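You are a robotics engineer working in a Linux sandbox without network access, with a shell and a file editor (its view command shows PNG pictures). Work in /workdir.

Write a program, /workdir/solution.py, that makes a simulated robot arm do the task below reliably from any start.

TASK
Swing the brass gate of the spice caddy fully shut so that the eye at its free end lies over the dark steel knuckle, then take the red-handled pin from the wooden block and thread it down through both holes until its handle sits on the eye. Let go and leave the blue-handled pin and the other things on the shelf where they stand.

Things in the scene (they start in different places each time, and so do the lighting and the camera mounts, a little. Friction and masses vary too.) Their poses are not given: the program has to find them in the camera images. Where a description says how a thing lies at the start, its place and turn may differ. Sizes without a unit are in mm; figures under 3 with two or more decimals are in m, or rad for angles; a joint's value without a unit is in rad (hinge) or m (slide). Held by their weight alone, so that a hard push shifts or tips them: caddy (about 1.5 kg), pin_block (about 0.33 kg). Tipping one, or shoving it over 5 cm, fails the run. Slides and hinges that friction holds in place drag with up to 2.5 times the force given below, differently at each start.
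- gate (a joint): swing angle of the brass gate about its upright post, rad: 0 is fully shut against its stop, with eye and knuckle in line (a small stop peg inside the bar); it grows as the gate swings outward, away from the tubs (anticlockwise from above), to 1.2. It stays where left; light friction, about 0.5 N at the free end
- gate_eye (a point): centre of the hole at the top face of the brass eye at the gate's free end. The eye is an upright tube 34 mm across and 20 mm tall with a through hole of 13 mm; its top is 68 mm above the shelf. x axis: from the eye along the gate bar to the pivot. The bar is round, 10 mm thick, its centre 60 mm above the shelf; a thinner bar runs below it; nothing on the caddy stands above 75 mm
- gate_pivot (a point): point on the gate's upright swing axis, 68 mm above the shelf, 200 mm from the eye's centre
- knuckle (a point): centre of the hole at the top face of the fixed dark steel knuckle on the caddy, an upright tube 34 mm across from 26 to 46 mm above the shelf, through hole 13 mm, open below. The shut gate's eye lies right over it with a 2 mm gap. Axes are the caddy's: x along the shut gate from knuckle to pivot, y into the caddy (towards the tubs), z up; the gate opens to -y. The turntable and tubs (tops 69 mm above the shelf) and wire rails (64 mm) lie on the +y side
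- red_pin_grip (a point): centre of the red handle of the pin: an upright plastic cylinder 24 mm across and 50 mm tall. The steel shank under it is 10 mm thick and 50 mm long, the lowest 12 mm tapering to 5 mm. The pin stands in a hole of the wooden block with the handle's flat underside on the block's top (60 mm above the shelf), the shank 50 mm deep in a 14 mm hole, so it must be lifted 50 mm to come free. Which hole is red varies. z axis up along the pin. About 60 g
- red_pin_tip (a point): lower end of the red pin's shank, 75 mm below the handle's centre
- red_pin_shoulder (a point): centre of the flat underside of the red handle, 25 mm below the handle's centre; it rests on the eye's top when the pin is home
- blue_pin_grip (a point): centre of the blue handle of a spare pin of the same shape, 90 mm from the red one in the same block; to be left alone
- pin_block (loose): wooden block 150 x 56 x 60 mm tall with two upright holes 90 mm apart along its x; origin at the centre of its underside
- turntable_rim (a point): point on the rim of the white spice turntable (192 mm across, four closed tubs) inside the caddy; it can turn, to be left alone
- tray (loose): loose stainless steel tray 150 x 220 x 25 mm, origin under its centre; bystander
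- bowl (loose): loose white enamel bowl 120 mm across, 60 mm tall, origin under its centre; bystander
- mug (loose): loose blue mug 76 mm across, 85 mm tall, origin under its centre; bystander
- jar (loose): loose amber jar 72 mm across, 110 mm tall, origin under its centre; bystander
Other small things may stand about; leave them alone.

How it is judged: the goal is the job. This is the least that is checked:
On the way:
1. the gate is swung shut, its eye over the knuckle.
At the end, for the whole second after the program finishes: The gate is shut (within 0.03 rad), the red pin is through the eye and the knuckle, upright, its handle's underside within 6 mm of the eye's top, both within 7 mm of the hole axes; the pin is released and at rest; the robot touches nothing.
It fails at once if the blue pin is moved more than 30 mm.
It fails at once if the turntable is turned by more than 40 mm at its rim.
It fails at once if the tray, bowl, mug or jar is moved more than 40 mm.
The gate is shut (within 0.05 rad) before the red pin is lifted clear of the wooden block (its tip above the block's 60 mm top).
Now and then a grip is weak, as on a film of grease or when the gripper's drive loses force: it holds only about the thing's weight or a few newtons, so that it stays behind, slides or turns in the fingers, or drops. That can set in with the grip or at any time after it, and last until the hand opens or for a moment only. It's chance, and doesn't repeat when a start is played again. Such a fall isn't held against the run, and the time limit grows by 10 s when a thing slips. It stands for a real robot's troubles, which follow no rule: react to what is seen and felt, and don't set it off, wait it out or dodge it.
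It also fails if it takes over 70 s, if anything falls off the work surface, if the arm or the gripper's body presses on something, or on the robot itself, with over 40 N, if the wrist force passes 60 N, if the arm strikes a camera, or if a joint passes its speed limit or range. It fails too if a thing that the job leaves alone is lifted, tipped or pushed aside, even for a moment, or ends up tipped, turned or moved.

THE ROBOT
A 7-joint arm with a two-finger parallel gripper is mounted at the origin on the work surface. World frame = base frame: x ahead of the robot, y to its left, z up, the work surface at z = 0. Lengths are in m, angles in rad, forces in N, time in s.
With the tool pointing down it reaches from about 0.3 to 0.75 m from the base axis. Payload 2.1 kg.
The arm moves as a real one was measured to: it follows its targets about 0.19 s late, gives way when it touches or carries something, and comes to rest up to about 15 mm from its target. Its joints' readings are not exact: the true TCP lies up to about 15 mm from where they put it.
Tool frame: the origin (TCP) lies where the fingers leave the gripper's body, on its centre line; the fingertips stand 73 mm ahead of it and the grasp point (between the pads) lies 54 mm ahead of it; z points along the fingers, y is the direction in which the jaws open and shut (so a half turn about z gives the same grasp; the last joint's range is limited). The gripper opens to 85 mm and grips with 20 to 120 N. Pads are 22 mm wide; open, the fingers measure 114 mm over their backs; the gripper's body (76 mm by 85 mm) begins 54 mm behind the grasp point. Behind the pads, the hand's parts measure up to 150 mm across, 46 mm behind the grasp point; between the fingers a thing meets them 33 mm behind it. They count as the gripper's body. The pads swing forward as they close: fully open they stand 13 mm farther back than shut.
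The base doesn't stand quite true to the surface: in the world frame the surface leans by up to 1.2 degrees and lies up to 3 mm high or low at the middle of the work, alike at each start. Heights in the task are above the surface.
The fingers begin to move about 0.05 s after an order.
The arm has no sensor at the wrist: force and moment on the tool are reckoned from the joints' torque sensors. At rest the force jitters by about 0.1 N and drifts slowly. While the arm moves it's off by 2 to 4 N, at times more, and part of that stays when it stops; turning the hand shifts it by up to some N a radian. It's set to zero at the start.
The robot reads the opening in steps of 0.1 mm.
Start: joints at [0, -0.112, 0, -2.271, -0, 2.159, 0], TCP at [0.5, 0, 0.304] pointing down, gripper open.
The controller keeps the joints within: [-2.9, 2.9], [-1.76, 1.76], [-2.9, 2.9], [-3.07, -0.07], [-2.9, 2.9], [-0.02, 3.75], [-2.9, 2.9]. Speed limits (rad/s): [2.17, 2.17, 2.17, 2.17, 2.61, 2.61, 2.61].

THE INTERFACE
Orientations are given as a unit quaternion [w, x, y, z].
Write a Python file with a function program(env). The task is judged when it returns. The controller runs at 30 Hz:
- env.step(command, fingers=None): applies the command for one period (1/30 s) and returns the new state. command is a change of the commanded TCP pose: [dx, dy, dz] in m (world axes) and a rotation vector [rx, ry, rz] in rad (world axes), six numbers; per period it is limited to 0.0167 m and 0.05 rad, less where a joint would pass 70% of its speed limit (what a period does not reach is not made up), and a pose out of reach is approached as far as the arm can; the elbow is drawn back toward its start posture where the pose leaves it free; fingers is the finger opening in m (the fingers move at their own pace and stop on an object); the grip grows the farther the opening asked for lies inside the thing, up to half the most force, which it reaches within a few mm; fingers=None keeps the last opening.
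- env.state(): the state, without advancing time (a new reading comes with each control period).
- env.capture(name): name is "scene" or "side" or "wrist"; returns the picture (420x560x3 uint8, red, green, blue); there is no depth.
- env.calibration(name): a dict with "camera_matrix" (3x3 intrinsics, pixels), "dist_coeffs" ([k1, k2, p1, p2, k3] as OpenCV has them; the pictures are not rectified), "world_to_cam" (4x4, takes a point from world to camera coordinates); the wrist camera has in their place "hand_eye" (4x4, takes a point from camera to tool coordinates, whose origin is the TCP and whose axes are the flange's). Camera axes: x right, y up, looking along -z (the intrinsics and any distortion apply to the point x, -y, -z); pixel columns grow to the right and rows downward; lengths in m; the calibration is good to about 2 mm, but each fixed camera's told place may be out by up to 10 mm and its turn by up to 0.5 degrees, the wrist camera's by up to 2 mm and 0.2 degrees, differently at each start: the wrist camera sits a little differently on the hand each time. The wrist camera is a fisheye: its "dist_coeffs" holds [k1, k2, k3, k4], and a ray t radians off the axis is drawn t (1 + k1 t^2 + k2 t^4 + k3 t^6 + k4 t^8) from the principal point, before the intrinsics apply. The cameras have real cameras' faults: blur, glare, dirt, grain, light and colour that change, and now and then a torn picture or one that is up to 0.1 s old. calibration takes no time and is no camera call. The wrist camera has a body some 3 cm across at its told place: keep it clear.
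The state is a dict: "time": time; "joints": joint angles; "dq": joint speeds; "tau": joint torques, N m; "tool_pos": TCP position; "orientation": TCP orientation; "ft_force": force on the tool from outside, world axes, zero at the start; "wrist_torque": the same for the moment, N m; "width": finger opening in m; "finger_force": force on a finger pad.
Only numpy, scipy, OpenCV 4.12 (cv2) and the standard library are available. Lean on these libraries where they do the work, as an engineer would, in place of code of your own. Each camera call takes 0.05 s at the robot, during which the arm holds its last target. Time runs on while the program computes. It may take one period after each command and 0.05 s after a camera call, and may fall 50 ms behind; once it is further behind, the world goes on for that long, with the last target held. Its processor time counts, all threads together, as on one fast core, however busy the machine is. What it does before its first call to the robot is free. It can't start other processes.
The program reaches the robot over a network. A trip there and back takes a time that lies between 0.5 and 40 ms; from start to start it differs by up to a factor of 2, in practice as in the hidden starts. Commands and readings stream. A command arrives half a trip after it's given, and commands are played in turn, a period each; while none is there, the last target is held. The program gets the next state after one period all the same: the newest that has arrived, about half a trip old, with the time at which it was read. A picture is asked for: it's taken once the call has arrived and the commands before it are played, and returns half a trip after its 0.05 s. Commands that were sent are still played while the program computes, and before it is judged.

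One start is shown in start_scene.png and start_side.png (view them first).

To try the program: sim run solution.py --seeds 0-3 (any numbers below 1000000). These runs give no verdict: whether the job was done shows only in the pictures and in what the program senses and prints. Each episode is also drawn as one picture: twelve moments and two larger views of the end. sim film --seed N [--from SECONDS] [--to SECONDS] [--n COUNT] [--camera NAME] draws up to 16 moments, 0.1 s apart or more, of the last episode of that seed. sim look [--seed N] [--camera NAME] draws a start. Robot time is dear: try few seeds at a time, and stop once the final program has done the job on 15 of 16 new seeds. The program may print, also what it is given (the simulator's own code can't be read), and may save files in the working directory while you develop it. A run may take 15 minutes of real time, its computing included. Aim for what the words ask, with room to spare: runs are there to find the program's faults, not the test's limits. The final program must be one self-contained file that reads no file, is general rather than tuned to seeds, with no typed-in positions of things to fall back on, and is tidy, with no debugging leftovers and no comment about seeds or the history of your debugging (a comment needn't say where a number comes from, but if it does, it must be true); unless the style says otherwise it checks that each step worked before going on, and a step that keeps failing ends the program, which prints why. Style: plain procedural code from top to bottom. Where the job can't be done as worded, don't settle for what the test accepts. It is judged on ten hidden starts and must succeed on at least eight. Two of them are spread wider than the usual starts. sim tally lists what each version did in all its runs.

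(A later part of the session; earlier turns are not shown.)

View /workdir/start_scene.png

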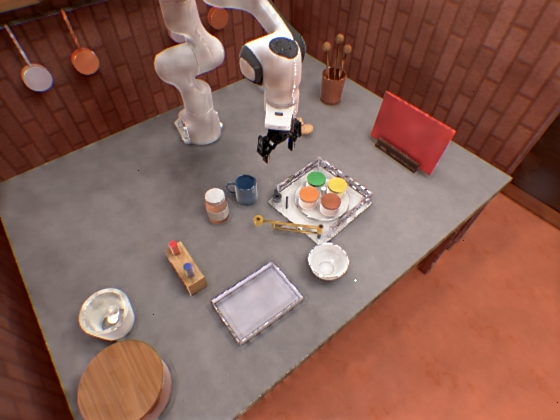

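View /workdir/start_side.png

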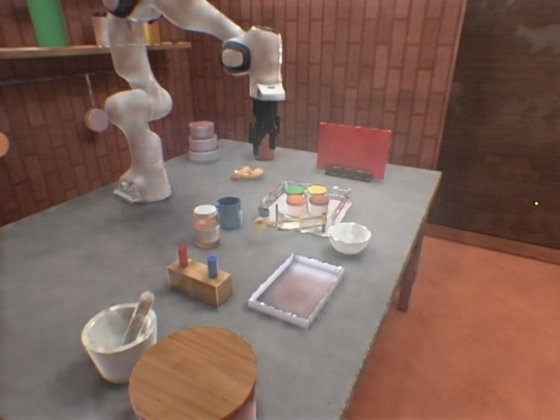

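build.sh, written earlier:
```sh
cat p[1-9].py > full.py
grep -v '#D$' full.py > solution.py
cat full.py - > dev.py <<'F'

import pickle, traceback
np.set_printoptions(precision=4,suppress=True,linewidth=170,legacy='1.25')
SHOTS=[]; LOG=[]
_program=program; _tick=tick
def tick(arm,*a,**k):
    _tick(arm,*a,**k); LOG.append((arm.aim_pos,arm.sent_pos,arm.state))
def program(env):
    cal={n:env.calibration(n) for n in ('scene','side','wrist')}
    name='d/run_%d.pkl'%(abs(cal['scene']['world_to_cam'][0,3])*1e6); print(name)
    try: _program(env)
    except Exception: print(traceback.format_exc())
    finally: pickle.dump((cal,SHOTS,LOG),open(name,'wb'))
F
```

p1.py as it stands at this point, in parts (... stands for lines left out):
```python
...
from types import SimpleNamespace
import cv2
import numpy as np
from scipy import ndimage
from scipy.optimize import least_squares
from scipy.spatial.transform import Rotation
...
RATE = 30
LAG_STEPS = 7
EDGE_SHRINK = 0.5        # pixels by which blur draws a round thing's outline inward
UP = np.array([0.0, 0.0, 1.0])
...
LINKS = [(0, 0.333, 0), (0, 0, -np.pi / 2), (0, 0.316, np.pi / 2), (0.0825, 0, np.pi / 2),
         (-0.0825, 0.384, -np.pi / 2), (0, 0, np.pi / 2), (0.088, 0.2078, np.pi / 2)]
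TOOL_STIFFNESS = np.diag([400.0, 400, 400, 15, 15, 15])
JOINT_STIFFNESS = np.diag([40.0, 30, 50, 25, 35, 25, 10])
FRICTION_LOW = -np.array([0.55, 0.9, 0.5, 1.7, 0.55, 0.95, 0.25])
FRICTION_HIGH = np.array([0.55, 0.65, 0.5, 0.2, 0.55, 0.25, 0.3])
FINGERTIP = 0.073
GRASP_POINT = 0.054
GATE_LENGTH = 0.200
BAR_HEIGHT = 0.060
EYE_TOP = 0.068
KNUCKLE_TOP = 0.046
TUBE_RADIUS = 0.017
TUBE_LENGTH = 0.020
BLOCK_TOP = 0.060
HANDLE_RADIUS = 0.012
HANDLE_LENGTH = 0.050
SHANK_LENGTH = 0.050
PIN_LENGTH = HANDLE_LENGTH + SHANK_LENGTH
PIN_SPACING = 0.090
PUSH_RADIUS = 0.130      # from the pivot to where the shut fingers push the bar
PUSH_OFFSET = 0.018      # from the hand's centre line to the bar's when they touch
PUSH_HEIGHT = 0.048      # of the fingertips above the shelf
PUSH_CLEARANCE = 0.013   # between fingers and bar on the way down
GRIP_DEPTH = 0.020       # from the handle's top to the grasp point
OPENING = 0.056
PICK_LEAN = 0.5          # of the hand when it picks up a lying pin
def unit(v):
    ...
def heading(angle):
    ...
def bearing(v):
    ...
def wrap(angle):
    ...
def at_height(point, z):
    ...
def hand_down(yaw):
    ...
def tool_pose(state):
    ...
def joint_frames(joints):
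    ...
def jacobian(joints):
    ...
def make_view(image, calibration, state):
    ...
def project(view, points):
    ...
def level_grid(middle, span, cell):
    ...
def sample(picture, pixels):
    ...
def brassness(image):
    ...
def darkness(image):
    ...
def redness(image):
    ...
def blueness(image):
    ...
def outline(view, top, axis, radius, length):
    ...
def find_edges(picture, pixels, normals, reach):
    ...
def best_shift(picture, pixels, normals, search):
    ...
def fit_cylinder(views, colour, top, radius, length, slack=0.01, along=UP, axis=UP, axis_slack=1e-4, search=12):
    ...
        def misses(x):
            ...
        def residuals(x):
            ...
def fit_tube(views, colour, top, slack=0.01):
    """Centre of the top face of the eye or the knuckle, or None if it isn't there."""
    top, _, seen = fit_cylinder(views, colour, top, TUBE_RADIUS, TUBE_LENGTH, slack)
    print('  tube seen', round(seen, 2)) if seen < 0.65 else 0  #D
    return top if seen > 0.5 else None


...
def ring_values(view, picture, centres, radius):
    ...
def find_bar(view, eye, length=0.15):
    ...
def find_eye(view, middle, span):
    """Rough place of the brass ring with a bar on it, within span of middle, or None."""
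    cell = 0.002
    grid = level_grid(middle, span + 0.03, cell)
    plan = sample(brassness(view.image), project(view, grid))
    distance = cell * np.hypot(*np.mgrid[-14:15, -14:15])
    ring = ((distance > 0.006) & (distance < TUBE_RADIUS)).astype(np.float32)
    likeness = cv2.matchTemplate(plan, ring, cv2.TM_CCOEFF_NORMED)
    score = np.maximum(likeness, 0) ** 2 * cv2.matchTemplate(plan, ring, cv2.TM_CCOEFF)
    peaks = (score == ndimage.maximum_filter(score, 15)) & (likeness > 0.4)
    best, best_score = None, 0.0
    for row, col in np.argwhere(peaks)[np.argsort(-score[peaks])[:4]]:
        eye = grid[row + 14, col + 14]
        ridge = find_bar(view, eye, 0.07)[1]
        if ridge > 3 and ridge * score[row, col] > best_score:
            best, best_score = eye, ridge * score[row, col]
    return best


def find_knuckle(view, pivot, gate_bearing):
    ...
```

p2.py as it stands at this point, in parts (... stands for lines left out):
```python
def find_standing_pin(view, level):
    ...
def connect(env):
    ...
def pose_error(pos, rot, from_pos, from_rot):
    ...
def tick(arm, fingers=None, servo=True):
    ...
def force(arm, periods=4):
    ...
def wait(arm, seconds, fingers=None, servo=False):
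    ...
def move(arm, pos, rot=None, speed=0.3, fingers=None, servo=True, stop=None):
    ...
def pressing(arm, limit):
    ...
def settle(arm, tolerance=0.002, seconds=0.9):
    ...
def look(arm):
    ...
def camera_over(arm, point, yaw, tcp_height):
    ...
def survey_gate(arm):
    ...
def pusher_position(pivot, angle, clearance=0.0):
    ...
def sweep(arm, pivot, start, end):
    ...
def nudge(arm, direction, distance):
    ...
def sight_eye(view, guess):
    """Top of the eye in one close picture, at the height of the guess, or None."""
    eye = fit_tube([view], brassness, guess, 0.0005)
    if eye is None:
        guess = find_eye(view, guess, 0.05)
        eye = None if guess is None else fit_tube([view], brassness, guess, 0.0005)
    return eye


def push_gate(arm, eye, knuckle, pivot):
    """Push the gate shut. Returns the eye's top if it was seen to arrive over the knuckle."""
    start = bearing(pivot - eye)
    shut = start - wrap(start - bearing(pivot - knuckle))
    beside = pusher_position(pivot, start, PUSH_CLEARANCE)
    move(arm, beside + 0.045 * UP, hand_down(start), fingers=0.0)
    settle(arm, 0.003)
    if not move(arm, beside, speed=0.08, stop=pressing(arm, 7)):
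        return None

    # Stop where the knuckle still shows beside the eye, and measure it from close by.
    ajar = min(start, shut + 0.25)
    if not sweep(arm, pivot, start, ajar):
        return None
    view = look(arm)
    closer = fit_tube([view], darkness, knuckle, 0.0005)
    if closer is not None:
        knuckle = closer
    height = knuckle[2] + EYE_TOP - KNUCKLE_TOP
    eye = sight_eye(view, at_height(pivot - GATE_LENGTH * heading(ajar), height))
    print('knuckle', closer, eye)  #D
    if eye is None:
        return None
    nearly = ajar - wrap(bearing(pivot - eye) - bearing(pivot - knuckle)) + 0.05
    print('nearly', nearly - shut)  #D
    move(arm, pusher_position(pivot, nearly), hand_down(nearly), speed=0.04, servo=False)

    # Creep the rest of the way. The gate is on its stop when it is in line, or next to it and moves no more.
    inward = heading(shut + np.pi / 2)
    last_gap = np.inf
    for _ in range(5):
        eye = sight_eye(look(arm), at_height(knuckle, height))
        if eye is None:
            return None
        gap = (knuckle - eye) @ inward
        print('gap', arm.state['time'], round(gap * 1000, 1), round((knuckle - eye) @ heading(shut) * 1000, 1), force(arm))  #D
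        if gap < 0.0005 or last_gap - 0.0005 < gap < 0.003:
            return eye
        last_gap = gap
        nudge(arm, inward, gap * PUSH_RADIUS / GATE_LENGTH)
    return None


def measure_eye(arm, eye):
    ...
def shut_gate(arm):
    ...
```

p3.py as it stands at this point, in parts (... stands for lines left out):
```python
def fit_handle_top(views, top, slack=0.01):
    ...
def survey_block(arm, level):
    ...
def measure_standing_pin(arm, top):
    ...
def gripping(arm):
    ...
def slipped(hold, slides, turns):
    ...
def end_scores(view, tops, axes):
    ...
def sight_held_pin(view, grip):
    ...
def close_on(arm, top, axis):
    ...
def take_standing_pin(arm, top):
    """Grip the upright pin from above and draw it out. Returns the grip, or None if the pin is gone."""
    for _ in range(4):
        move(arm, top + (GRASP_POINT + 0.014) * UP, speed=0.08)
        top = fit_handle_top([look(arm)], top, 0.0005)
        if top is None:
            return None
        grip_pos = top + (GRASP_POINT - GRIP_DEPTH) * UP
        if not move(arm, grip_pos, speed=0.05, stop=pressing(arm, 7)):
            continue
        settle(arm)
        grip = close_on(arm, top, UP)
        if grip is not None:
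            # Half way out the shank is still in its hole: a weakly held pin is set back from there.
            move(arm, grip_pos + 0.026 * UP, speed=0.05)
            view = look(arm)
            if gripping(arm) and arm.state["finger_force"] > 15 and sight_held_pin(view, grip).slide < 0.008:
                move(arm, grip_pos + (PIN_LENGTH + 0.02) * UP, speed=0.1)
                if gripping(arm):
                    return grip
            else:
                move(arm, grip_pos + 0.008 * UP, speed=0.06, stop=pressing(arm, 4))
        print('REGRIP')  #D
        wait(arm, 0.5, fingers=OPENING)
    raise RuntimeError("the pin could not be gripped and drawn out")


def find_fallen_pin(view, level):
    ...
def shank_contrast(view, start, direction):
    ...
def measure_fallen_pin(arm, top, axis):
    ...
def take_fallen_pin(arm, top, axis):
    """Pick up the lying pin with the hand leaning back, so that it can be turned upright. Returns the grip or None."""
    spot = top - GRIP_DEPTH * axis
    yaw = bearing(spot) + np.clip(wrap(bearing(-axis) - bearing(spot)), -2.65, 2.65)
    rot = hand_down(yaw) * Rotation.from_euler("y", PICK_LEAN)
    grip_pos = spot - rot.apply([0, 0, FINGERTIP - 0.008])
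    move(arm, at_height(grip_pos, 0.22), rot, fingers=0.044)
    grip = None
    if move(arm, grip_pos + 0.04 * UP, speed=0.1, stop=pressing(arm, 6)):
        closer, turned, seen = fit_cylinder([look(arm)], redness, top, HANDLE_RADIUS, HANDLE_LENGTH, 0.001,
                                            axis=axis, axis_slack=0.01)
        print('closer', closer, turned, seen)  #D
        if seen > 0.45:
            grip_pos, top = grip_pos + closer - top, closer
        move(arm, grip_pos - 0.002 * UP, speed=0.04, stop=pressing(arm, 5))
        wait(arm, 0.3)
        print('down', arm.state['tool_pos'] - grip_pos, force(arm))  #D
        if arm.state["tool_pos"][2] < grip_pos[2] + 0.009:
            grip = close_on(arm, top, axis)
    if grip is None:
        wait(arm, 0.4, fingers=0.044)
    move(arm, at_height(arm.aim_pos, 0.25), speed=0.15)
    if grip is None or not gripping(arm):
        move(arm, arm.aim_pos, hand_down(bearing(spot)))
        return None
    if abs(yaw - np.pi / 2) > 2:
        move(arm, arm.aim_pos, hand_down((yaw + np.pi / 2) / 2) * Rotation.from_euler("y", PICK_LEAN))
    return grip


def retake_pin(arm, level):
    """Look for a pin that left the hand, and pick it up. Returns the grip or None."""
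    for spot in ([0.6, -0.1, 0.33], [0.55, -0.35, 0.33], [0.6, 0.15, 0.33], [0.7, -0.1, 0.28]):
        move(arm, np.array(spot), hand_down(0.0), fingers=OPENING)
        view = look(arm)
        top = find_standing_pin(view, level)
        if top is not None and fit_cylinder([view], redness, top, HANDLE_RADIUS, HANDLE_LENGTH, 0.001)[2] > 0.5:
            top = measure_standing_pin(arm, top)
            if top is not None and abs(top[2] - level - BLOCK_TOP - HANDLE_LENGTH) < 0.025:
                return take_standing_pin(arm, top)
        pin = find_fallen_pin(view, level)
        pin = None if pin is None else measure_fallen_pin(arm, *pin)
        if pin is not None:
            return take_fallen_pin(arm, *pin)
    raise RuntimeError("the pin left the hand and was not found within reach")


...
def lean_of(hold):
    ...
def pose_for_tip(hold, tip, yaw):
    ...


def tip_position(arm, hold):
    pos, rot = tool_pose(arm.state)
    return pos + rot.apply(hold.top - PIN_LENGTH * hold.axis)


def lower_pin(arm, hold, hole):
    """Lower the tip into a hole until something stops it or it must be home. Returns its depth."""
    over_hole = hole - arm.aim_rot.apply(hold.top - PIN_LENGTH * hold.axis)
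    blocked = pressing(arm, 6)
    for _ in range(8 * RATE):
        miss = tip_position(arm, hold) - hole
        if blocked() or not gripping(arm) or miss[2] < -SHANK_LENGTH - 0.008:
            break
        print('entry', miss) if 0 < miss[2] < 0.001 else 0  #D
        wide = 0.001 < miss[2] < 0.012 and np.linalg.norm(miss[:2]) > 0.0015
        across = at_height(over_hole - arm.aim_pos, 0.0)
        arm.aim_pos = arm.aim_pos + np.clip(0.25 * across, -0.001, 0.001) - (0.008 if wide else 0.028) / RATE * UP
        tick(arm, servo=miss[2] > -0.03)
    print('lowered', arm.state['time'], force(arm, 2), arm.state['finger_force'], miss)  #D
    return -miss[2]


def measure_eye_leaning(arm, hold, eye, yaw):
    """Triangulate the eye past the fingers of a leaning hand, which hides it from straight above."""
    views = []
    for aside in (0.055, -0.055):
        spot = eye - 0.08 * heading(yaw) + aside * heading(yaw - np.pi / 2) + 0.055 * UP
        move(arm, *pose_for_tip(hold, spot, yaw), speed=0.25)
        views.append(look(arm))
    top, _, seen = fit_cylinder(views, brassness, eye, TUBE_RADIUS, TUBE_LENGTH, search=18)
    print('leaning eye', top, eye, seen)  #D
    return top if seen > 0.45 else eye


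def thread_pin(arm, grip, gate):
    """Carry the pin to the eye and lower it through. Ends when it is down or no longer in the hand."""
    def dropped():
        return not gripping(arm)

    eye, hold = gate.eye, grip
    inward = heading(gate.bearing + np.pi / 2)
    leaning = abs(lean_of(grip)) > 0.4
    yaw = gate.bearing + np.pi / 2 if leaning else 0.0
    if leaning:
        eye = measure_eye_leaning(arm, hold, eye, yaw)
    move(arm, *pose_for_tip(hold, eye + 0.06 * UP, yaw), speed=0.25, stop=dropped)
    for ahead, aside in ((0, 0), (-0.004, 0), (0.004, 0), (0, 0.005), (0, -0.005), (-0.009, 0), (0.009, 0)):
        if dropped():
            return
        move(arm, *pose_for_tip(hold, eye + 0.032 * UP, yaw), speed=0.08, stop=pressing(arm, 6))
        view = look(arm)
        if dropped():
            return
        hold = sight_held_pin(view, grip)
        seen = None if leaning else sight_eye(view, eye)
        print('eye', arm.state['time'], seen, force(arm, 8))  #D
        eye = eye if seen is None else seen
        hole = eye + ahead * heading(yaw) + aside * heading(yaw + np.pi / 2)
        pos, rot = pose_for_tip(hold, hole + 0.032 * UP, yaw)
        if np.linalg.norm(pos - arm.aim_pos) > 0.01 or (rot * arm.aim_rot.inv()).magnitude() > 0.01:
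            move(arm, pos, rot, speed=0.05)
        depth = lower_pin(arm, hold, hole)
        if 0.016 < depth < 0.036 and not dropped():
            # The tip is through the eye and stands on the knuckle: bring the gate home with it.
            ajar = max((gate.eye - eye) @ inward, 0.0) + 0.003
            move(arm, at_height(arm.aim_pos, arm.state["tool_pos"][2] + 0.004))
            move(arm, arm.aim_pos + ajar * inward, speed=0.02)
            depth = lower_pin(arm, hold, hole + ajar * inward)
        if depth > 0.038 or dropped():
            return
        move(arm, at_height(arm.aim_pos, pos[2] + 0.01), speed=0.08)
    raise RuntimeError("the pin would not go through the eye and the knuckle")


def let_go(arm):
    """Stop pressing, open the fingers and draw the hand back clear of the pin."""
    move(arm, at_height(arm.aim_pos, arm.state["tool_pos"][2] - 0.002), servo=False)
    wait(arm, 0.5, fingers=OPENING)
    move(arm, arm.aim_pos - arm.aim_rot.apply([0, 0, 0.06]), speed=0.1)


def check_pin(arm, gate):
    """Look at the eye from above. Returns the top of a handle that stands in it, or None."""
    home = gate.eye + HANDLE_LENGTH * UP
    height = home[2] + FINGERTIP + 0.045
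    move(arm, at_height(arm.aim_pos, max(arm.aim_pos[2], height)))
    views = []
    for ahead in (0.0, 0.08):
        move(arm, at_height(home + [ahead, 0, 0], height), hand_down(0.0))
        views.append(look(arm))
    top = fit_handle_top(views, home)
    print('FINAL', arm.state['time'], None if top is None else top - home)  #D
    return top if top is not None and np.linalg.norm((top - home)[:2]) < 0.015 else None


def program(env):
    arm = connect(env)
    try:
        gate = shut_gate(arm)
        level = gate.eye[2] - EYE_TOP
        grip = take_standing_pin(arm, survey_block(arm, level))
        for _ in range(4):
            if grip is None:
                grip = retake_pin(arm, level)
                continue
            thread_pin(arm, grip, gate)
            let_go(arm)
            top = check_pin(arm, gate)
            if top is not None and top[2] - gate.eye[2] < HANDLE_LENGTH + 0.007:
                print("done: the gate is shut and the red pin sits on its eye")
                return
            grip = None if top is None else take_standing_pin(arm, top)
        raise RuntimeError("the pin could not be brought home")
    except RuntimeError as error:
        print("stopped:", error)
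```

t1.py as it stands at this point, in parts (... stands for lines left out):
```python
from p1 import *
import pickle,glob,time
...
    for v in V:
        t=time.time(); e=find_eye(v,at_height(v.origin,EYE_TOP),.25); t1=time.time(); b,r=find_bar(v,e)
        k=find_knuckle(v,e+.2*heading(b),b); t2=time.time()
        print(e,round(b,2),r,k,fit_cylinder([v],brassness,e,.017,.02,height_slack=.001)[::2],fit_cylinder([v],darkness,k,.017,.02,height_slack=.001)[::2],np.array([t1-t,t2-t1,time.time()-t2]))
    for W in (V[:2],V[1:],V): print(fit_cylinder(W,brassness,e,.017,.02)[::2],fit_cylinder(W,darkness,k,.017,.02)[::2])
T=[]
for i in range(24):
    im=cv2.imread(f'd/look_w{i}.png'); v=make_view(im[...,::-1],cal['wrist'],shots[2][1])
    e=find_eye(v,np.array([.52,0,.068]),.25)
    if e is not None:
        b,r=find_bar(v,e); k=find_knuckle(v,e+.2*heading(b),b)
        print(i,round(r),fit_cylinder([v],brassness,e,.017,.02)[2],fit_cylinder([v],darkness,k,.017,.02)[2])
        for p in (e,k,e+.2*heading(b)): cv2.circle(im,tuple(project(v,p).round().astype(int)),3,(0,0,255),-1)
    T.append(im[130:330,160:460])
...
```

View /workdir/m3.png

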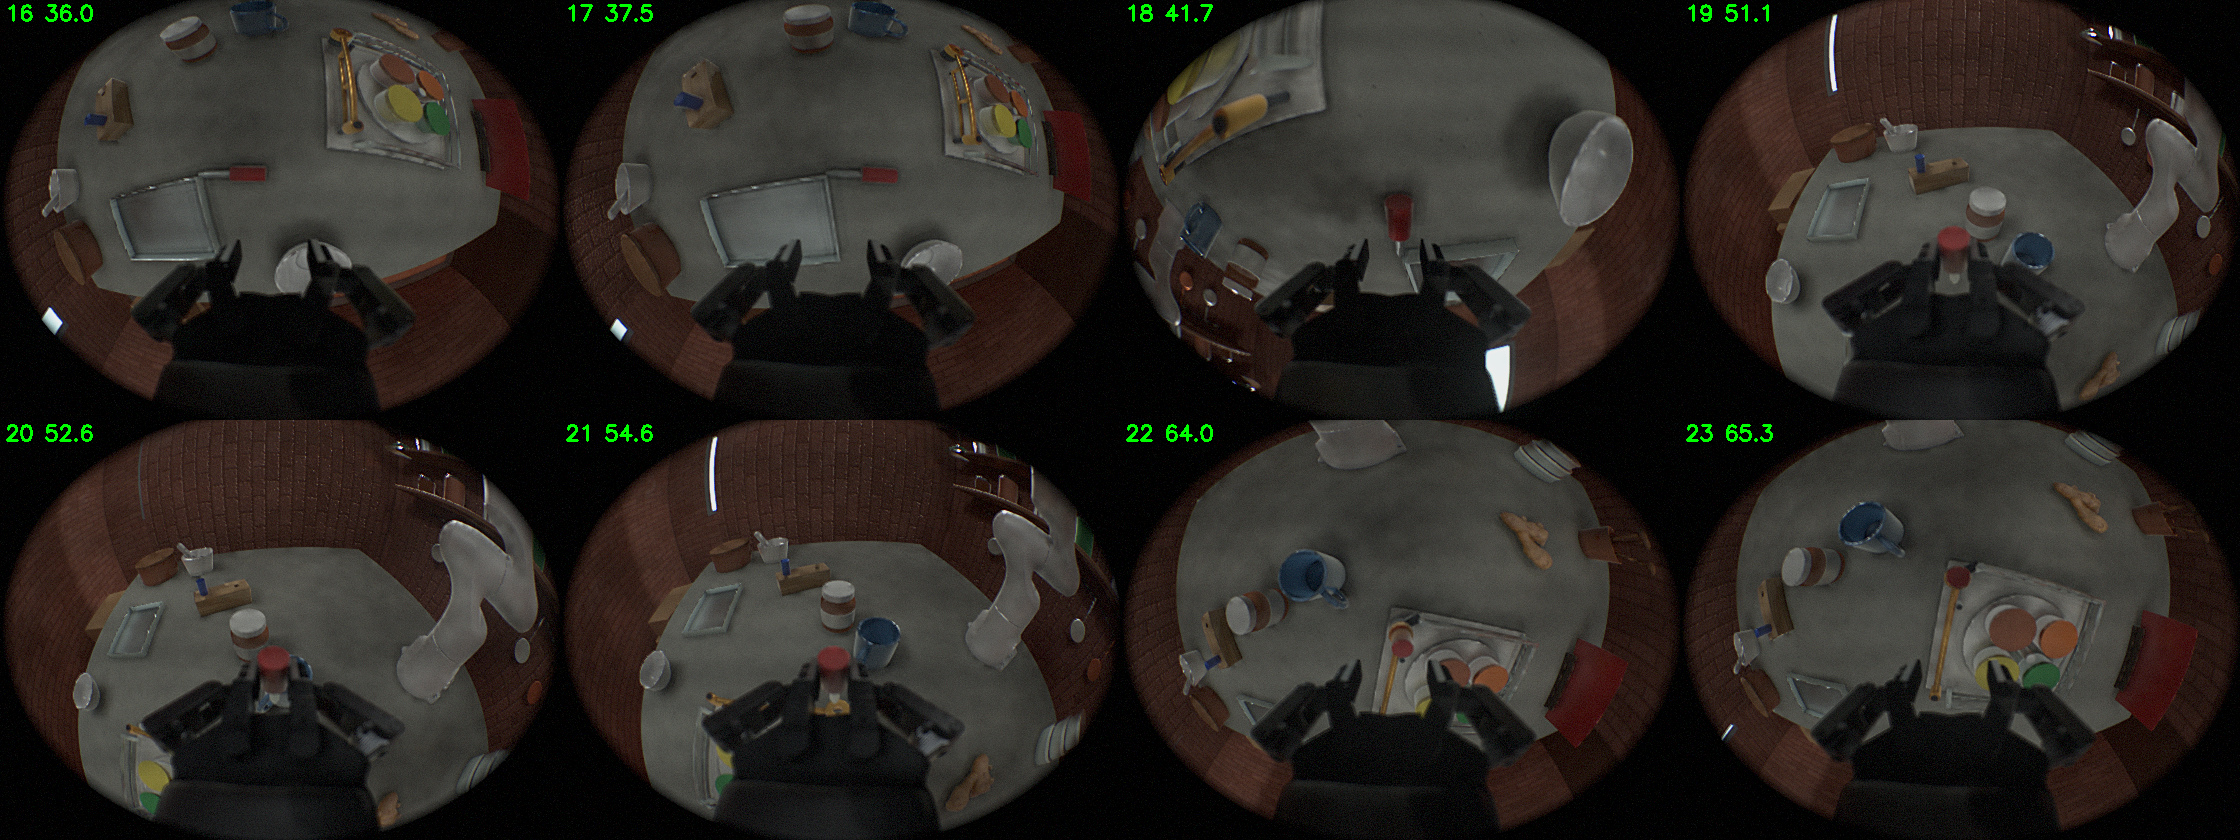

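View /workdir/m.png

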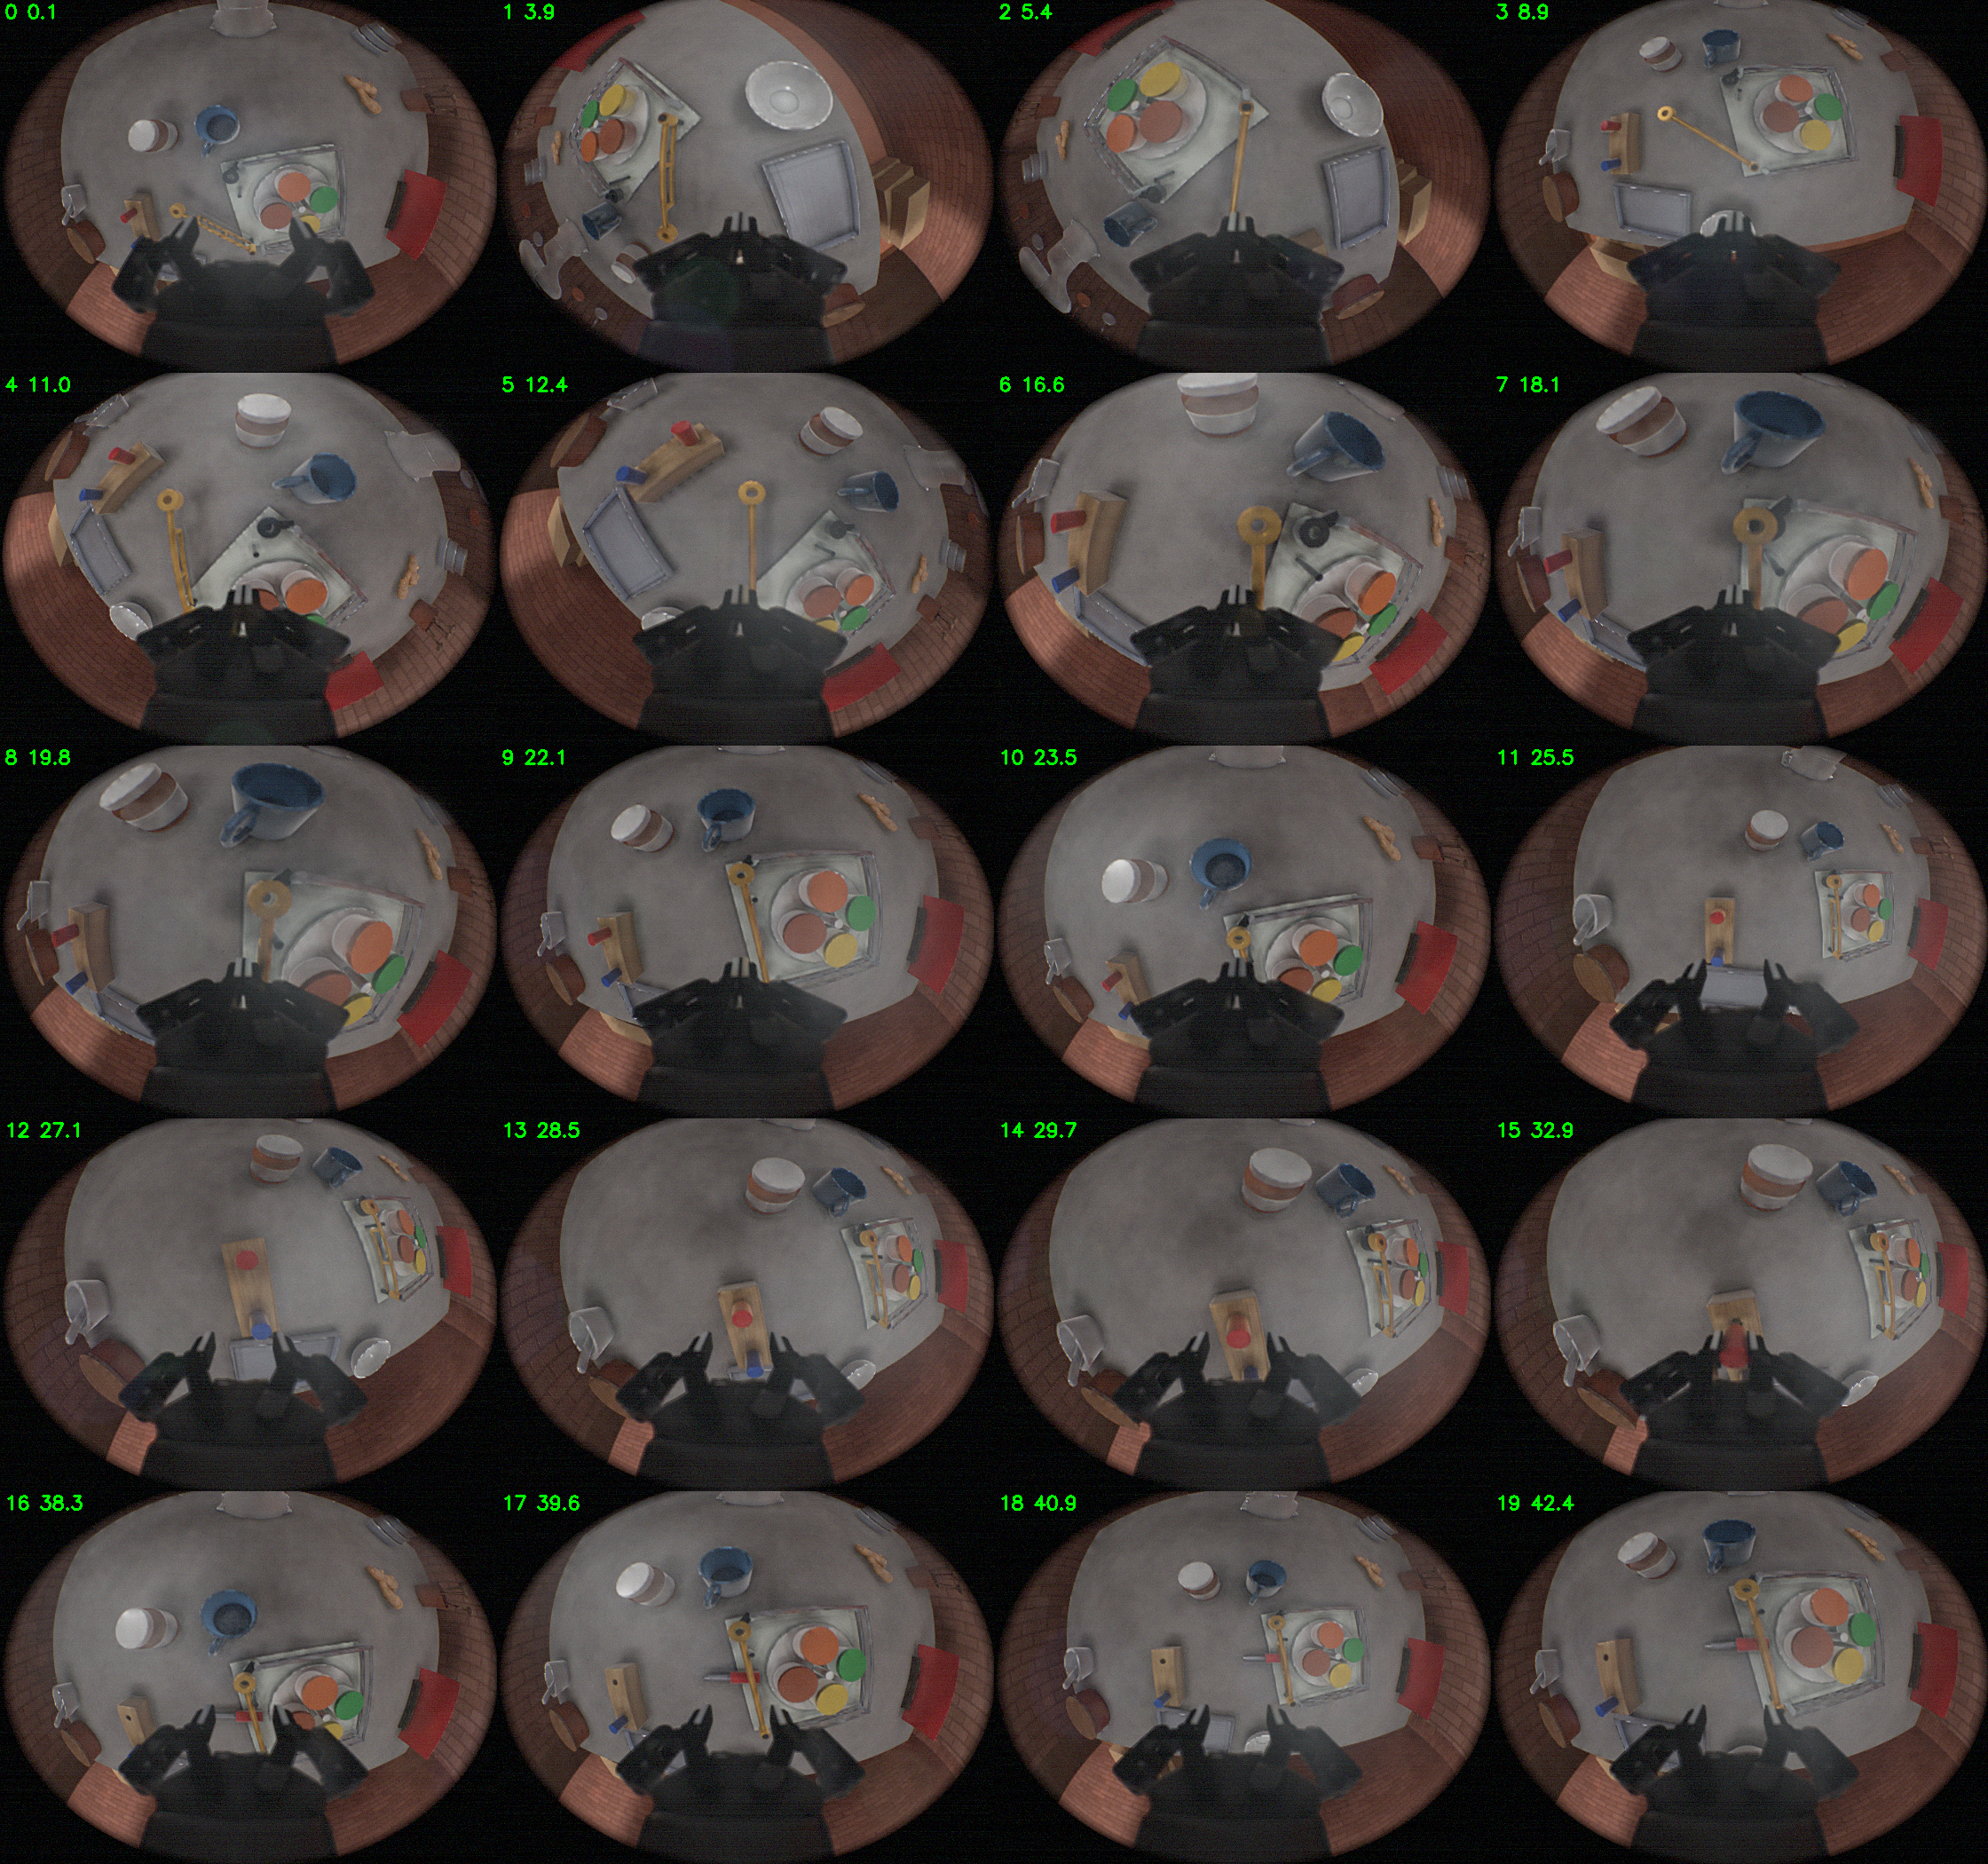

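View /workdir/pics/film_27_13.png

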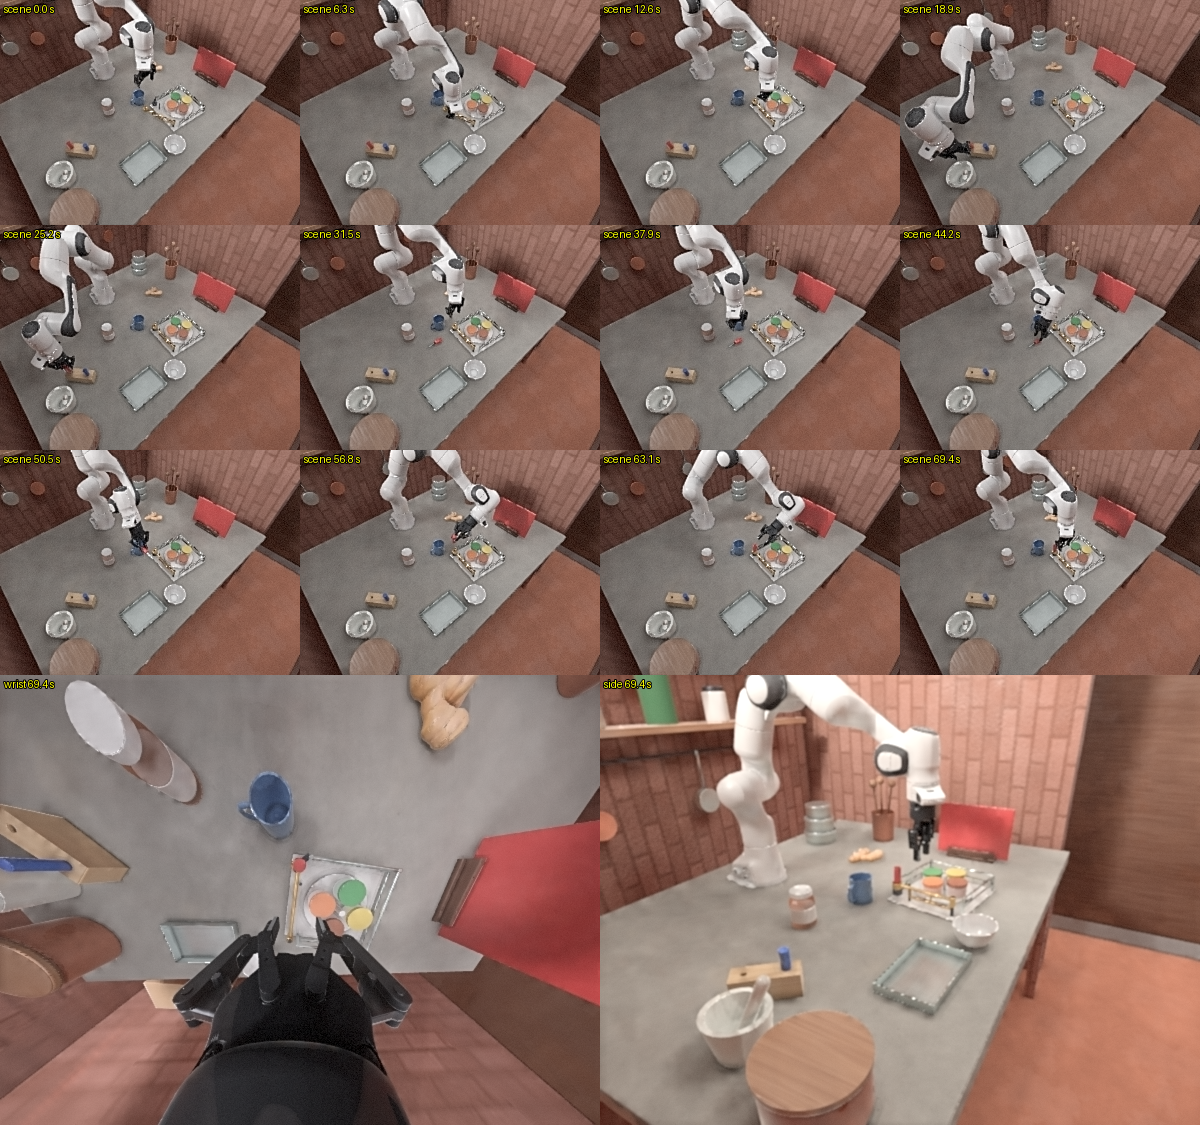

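```bash
cd /workdir; python - <<'E'
s=open('p1.py').read()
s=s.replace('''        ridge = find_bar(view, eye, 0.07)[1]
        if ridge > 3 and ridge * score[row, col] > best_score:
            best, best_score = eye, ridge * score[row, col]
''','''        ridge = find_bar(view, eye, 0.07)[1]
        if ridge > 2 and np.sqrt(ridge) * score[row, col] > best_score:
            eye, _, seen = fit_cylinder([view], brassness, eye, TUBE_RADIUS, TUBE_LENGTH, 0.0005, search=5)
            print('  eye?', eye, round(ridge), round(score[row, col]), round(likeness[row, col], 2), round(seen, 2))  #D
            if seen > 0.55 and seen ** 4 * np.sqrt(ridge) * score[row, col] > best_score:
                best, best_score = eye, seen ** 4 * np.sqrt(ridge) * score[row, col]
''').replace("return top if seen > 0.5 else None","return top if seen > 0.45 else None")
open('p1.py','w').write(s)
s=open('p2.py').read()
s=s.replace('''    closer = fit_tube([view], darkness, knuckle, 0.0005)
    if closer is not None:
''','''    closer, _, seen = fit_cylinder([view], darkness, knuckle, TUBE_RADIUS, 0.0, 0.0005, search=9)
    if seen > 0.45:
''').replace("print('knuckle', closer, eye)","print('knuckle', closer, seen, eye)")
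s=s.replace('''    eye = fit_tube([view], brassness, guess, 0.0005)
    if eye is None:
        guess = find_eye(view, guess, 0.05)
        eye = None if guess is None else fit_tube([view], brassness, guess, 0.0005)
    return eye''','''    eye, _, seen = fit_cylinder([view], brassness, guess, TUBE_RADIUS, TUBE_LENGTH, 0.0005, search=16)
    print('  sight seen', round(seen, 2)) if seen < 0.75 else 0  #D
    return eye if seen > 0.65 else find_eye(view, guess, 0.06)''')
open('p2.py','w').write(s)
s=open('p3.py').read()
s=s.replace('''    if abs(yaw - np.pi / 2) > 2:
        move(arm, arm.aim_pos, hand_down((yaw + np.pi / 2) / 2) * Rotation.from_euler("y", PICK_LEAN))
''','''    if yaw > 0.5:  # unwind the wrist the way it came
        move(arm, arm.aim_pos, hand_down(0.5))
''')
a=s.index("def retake_pin"); b=s.index("        pin = find_fallen_pin")
s=s[:a]+'''def retake_pin(arm, level, stand):
    """Pick up a pin that left the hand, from its stand in the block or where it lies. Returns the grip or None."""
    for spot in ([0.6, -0.1, 0.33], [0.55, -0.35, 0.33], [0.6, 0.15, 0.33], [0.7, -0.1, 0.28]):
        move(arm, np.array(spot), hand_down(0.0), fingers=OPENING)
        view = look(arm)
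        top = find_standing_pin(view, level)
        if top is not None and np.linalg.norm((top - stand)[:2]) < 0.03:
            top = measure_standing_pin(arm, stand)
            if top is not None and np.linalg.norm(top - stand) < 0.02:
                return take_standing_pin(arm, top)
'''+s[b:]
s=s.replace("spot = eye - 0.08 * heading(yaw)","spot = eye + 0.075 * heading(yaw)").replace("+ 0.055 * UP","+ 0.05 * UP")
s=s.replace("yaw = gate.bearing + np.pi / 2 if leaning else 0.0","yaw = gate.bearing - np.pi / 2 if leaning else 0.0  # a leaning hand comes from outside the gate")
s=s.replace('''def lower_pin(arm, hold, hole):
    """Lower the tip into a hole until something stops it or it must be home. Returns its depth."""''','''def lower_pin(arm, hold, hole, deepest=SHANK_LENGTH + 0.008):
    """Lower the tip into a hole until something stops it. Returns its depth."""''').replace("miss[2] < -SHANK_LENGTH - 0.008","miss[2] < -deepest")
a=s.index("        depth = lower_pin(arm, hold, hole)"); b=s.index("        if depth > 0.038")
s=s[:a]+'''        ajar = max((gate.eye - eye) @ inward, 0.0)
        depth = lower_pin(arm, hold, hole, 0.016) if ajar > 0.008 else lower_pin(arm, hold, hole)
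        if 0.015 < depth < 0.036 and not dropped():
            # The tip is in the eye but not over the knuckle's hole: bring the gate home with it.
            shift = at_height(gate.eye - eye, 0.0) if ajar > 0.008 else (ajar + 0.003) * inward
            move(arm, at_height(arm.aim_pos, arm.state["tool_pos"][2] + depth - 0.015))
            move(arm, arm.aim_pos + shift, speed=0.03)
            settle(arm)
            eye = eye + shift
            depth = lower_pin(arm, hold, hole + shift)
'''+s[b:]
a=s.index("def check_pin")
s=s[:a]+'''def check_pin(arm, gate):
    """Look at the shut gate's eye from above. Returns the top of a handle that stands in it, or None."""
    home = gate.eye + HANDLE_LENGTH * UP
    height = home[2] + FINGERTIP + 0.04
    if arm.aim_pos[2] < height - 0.03:
        move(arm, at_height(arm.aim_pos, height))
    views = []
    for ahead in (0.02, 0.1):
        move(arm, at_height(home + [ahead, 0, 0], height), hand_down(0.0))
        views.append(look(arm))
        top = fit_handle_top(views, home, 0.02)
        print('FINAL', arm.state['time'], None if top is None else top - home)  #D
        if top is not None and np.linalg.norm(top - home) < 0.005:
            break
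    return top if top is not None and np.linalg.norm((top - home)[:2]) < 0.012 else None


# ------------------------------------------------------------------ the job

def program(env):
    arm = connect(env)
    try:
        gate = shut_gate(arm)
        level = gate.eye[2] - EYE_TOP
        stand = survey_block(arm, level)
        grip = take_standing_pin(arm, stand)
        for _ in range(3):
            if grip is None:
                print("the pin has left the hand; looking for it")
                grip = retake_pin(arm, level, stand)
            if grip is None:
                continue
            thread_pin(arm, grip, gate)
            at_eye = np.linalg.norm((tip_position(arm, grip) - gate.eye)[:2]) < 0.03
            let_go(arm)
            top = check_pin(arm, gate) if at_eye else None
            if top is not None and abs(top[2] - gate.eye[2] - HANDLE_LENGTH) < 0.006:
                print("done: the gate is shut and the red pin sits on its eye")
                return
            grip = None if top is None else take_standing_pin(arm, top)
        raise RuntimeError("the pin could not be brought home")
    except RuntimeError as error:
        print("stopped:", error)
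'''
s=s.replace('''    wait(arm, 0.5, fingers=OPENING)
    move(arm, arm.aim_pos - arm.aim_rot.apply([0, 0, 0.06]), speed=0.1)''','''    wait(arm, 0.4, fingers=OPENING)
    move(arm, arm.aim_pos - arm.aim_rot.apply([0, 0, 0.07]), speed=0.12)''')
open('p3.py','w').write(s)
E
sh build.sh; for s in $(seq 24 59); do f=$(sim look --seed $s --camera wrist | cut -d' ' -f2); cp $f d/look_w$s.png; done
cat > t9.py <<'E'
from dev import *
cal,shots,log=pickle.load(open('d/run_355922.pkl','rb')); T=[]
for i in range(-1,60):
    im=shots[0][2][...,::-1].copy() if i<0 else cv2.imread(f'd/look_w{i}.png'); v=make_view(im[...,::-1],cal['wrist'],shots[0][1]); print(i,end='')
    e=find_eye(v,np.array([.5,0,.068]),.27)
    if e is not None:
        b,r=find_bar(v,e); k=find_knuckle(v,e+.2*heading(b),b)
        for p in (e,k,e+.2*heading(b)): cv2.circle(im,tuple(project(v,p).round().astype(int)),3,(0,0,255),-1)
    if i<0 or i>24: T.append(im[130:330,130:450])
cv2.imwrite('m.png',np.vstack([np.hstack(T[i:i+6]) for i in range(0,36,6)]))
E
python t9.py
```

View /workdir/m.png

```text
-1  eye? [ 0.5813 -0.1551  0.068 ] 5 2495 0.76 0.93
0  eye? [ 0.482  -0.0952  0.068 ] 43 4638 0.81 0.93
1  eye? [ 0.6085 -0.0407  0.068 ] 12 1931 0.79 0.97
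2  eye? [ 0.4932 -0.1199  0.068 ] 15 2910 0.85 0.98
3  eye? [0.4933 0.0257 0.068 ] 32 2860 0.84 0.95
4  eye? [ 0.514  -0.1072  0.068 ] 37 5541 0.82 0.97
5  eye? [0.4929 0.1193 0.068 ] 24 2840 0.84 0.91
6  eye? [ 0.516  -0.0229  0.068 ] 55 4566 0.82 0.97
7  eye? [ 0.5502 -0.0726  0.068 ] 29 3474 0.8 0.93
8  eye? [ 0.5248 -0.0465  0.068 ] 34 3930 0.84 0.95
9  eye? [ 0.5767 -0.0605  0.068 ] 17 2160 0.81 0.98
10  eye? [ 0.54   -0.0393  0.068 ] 70 6505 0.83 0.95
11  eye? [ 0.4747 -0.025   0.068 ] 68 5857 0.86 0.95
12  eye? [ 0.4418 -0.0411  0.068 ] 30 3086 0.87 0.95
13  eye? [ 0.5383 -0.0397  0.068 ] 56 5176 0.85 0.93
14  eye? [ 0.5814 -0.155   0.068 ] 6 2443 0.75 0.95
15  eye? [ 0.5113 -0.0082  0.068 ] 65 7704 0.87 0.95
16  eye? [ 0.4904 -0.1456  0.068 ] 31 3562 0.83 0.91
17  eye? [ 0.4781 -0.0873  0.068 ] 47 3721 0.81 0.86
18  eye? [ 0.4806 -0.0727  0.068 ] 13 1626 0.85 0.97
19  eye? [ 0.4879 -0.0652  0.068 ] 26 2126 0.83 0.95
20  eye? [ 0.5489 -0.1074  0.068 ] 25 2251 0.76 0.97
21  eye? [0.4755 0.0151 0.068 ] 33 2533 0.82 0.97
22  eye? [ 0.5018 -0.1531  0.068 ] 53 3361 0.78 0.66
23  eye? [0.4395 0.0978 0.068 ] 72 5806 0.83 0.97
24  eye? [ 0.4913 -0.1327  0.068 ] 51 3692 0.72 0.9
25  eye? [0.521  0.0187 0.068 ] 39 3354 0.84 0.95
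26  eye? [ 0.5664 -0.1975  0.068 ] 27 2515 0.78 0.9
27  eye? [ 0.5341 -0.0146  0.068 ] 55 4838 0.82 0.97
28  eye? [0.4396 0.0787 0.068 ] 22 312 0.64 0.76
29  eye? [ 0.5128 -0.0592  0.068 ] 46 3499 0.74 0.81
30  eye? [ 0.5506 -0.0864  0.068 ] 39 4148 0.77 0.83
31  eye? [ 0.5869 -0.2162  0.068 ] 29 1455 0.65 0.95
32  eye? [ 0.5455 -0.1015  0.068 ] 31 3128 0.81 0.97
33  eye? [ 0.4994 -0.1037  0.068 ] 27 3862 0.81 0.98
34  eye? [0.4958 0.0127 0.068 ] 64 5195 0.81 0.95
35  eye? [ 0.546  -0.1092  0.068 ] 50 4605 0.77 0.93
36  eye? [ 0.5134 -0.0071  0.068 ] 48 4421 0.84 0.97
37  eye? [ 0.4839 -0.0495  0.068 ] 60 2375 0.72 0.93
38  eye? [ 0.5792 -0.1008  0.068 ] 38 3180 0.77 0.98
39  eye? [0.4337 0.0251 0.068 ] 56 4012 0.82 0.95
40  eye? [ 0.4881 -0.0555  0.068 ] 55 4453 0.84 0.97
41  eye? [ 0.6407 -0.099   0.068 ] 23 1419 0.68 0.93
42  eye? [0.5421 0.0618 0.068 ] 28 2988 0.83 0.97
43  eye? [ 0.5303 -0.083   0.068 ] 31 4039 0.82 0.97
44  eye? [0.5295 0.0192 0.068 ] 40 3507 0.82 0.95
45  eye? [ 0.5504 -0.1726  0.068 ] 36 4715 0.86 0.97
46  eye? [0.6138 0.1587 0.068 ] 5 898 0.55 0.53
  eye? [0.2303 0.2375 0.068 ] 2 362 0.43 0.53
47  eye? [0.4402 0.0492 0.068 ] 54 3543 0.8 0.95
48  eye? [ 0.5498 -0.1567  0.068 ] 30 2589 0.78 0.97
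49  eye? [ 0.5247 -0.0745  0.068 ] 29 3370 0.82 0.97
50  eye? [0.6697 0.2697 0.068 ] 7 1618 0.53 0.67
  eye? [ 0.6305 -0.0241  0.068 ] 17 1345 0.66 0.88
51  eye? [ 0.4774 -0.1845  0.068 ] 35 3329 0.81 0.91
52  eye? [ 0.5028 -0.018   0.068 ] 28 1871 0.83 0.97
53  eye? [ 0.5521 -0.0033  0.068 ] 66 4898 0.79 0.97
54  eye? [0.4794 0.0751 0.068 ] 39 3747 0.86 0.98
55  eye? [0.47   0.0133 0.068 ] 61 6154 0.84 0.95
56  eye? [ 0.5405 -0.0273  0.068 ] 30 3095 0.81 0.97
57  eye? [ 0.5087 -0.1149  0.068 ] 24 3434 0.85 0.98
58  eye? [ 0.5653 -0.0826  0.068 ] 27 3256 0.85 0.9
59  eye? [ 0.4706 -0.0935  0.068 ] 37 4174 0.83 0.93
```

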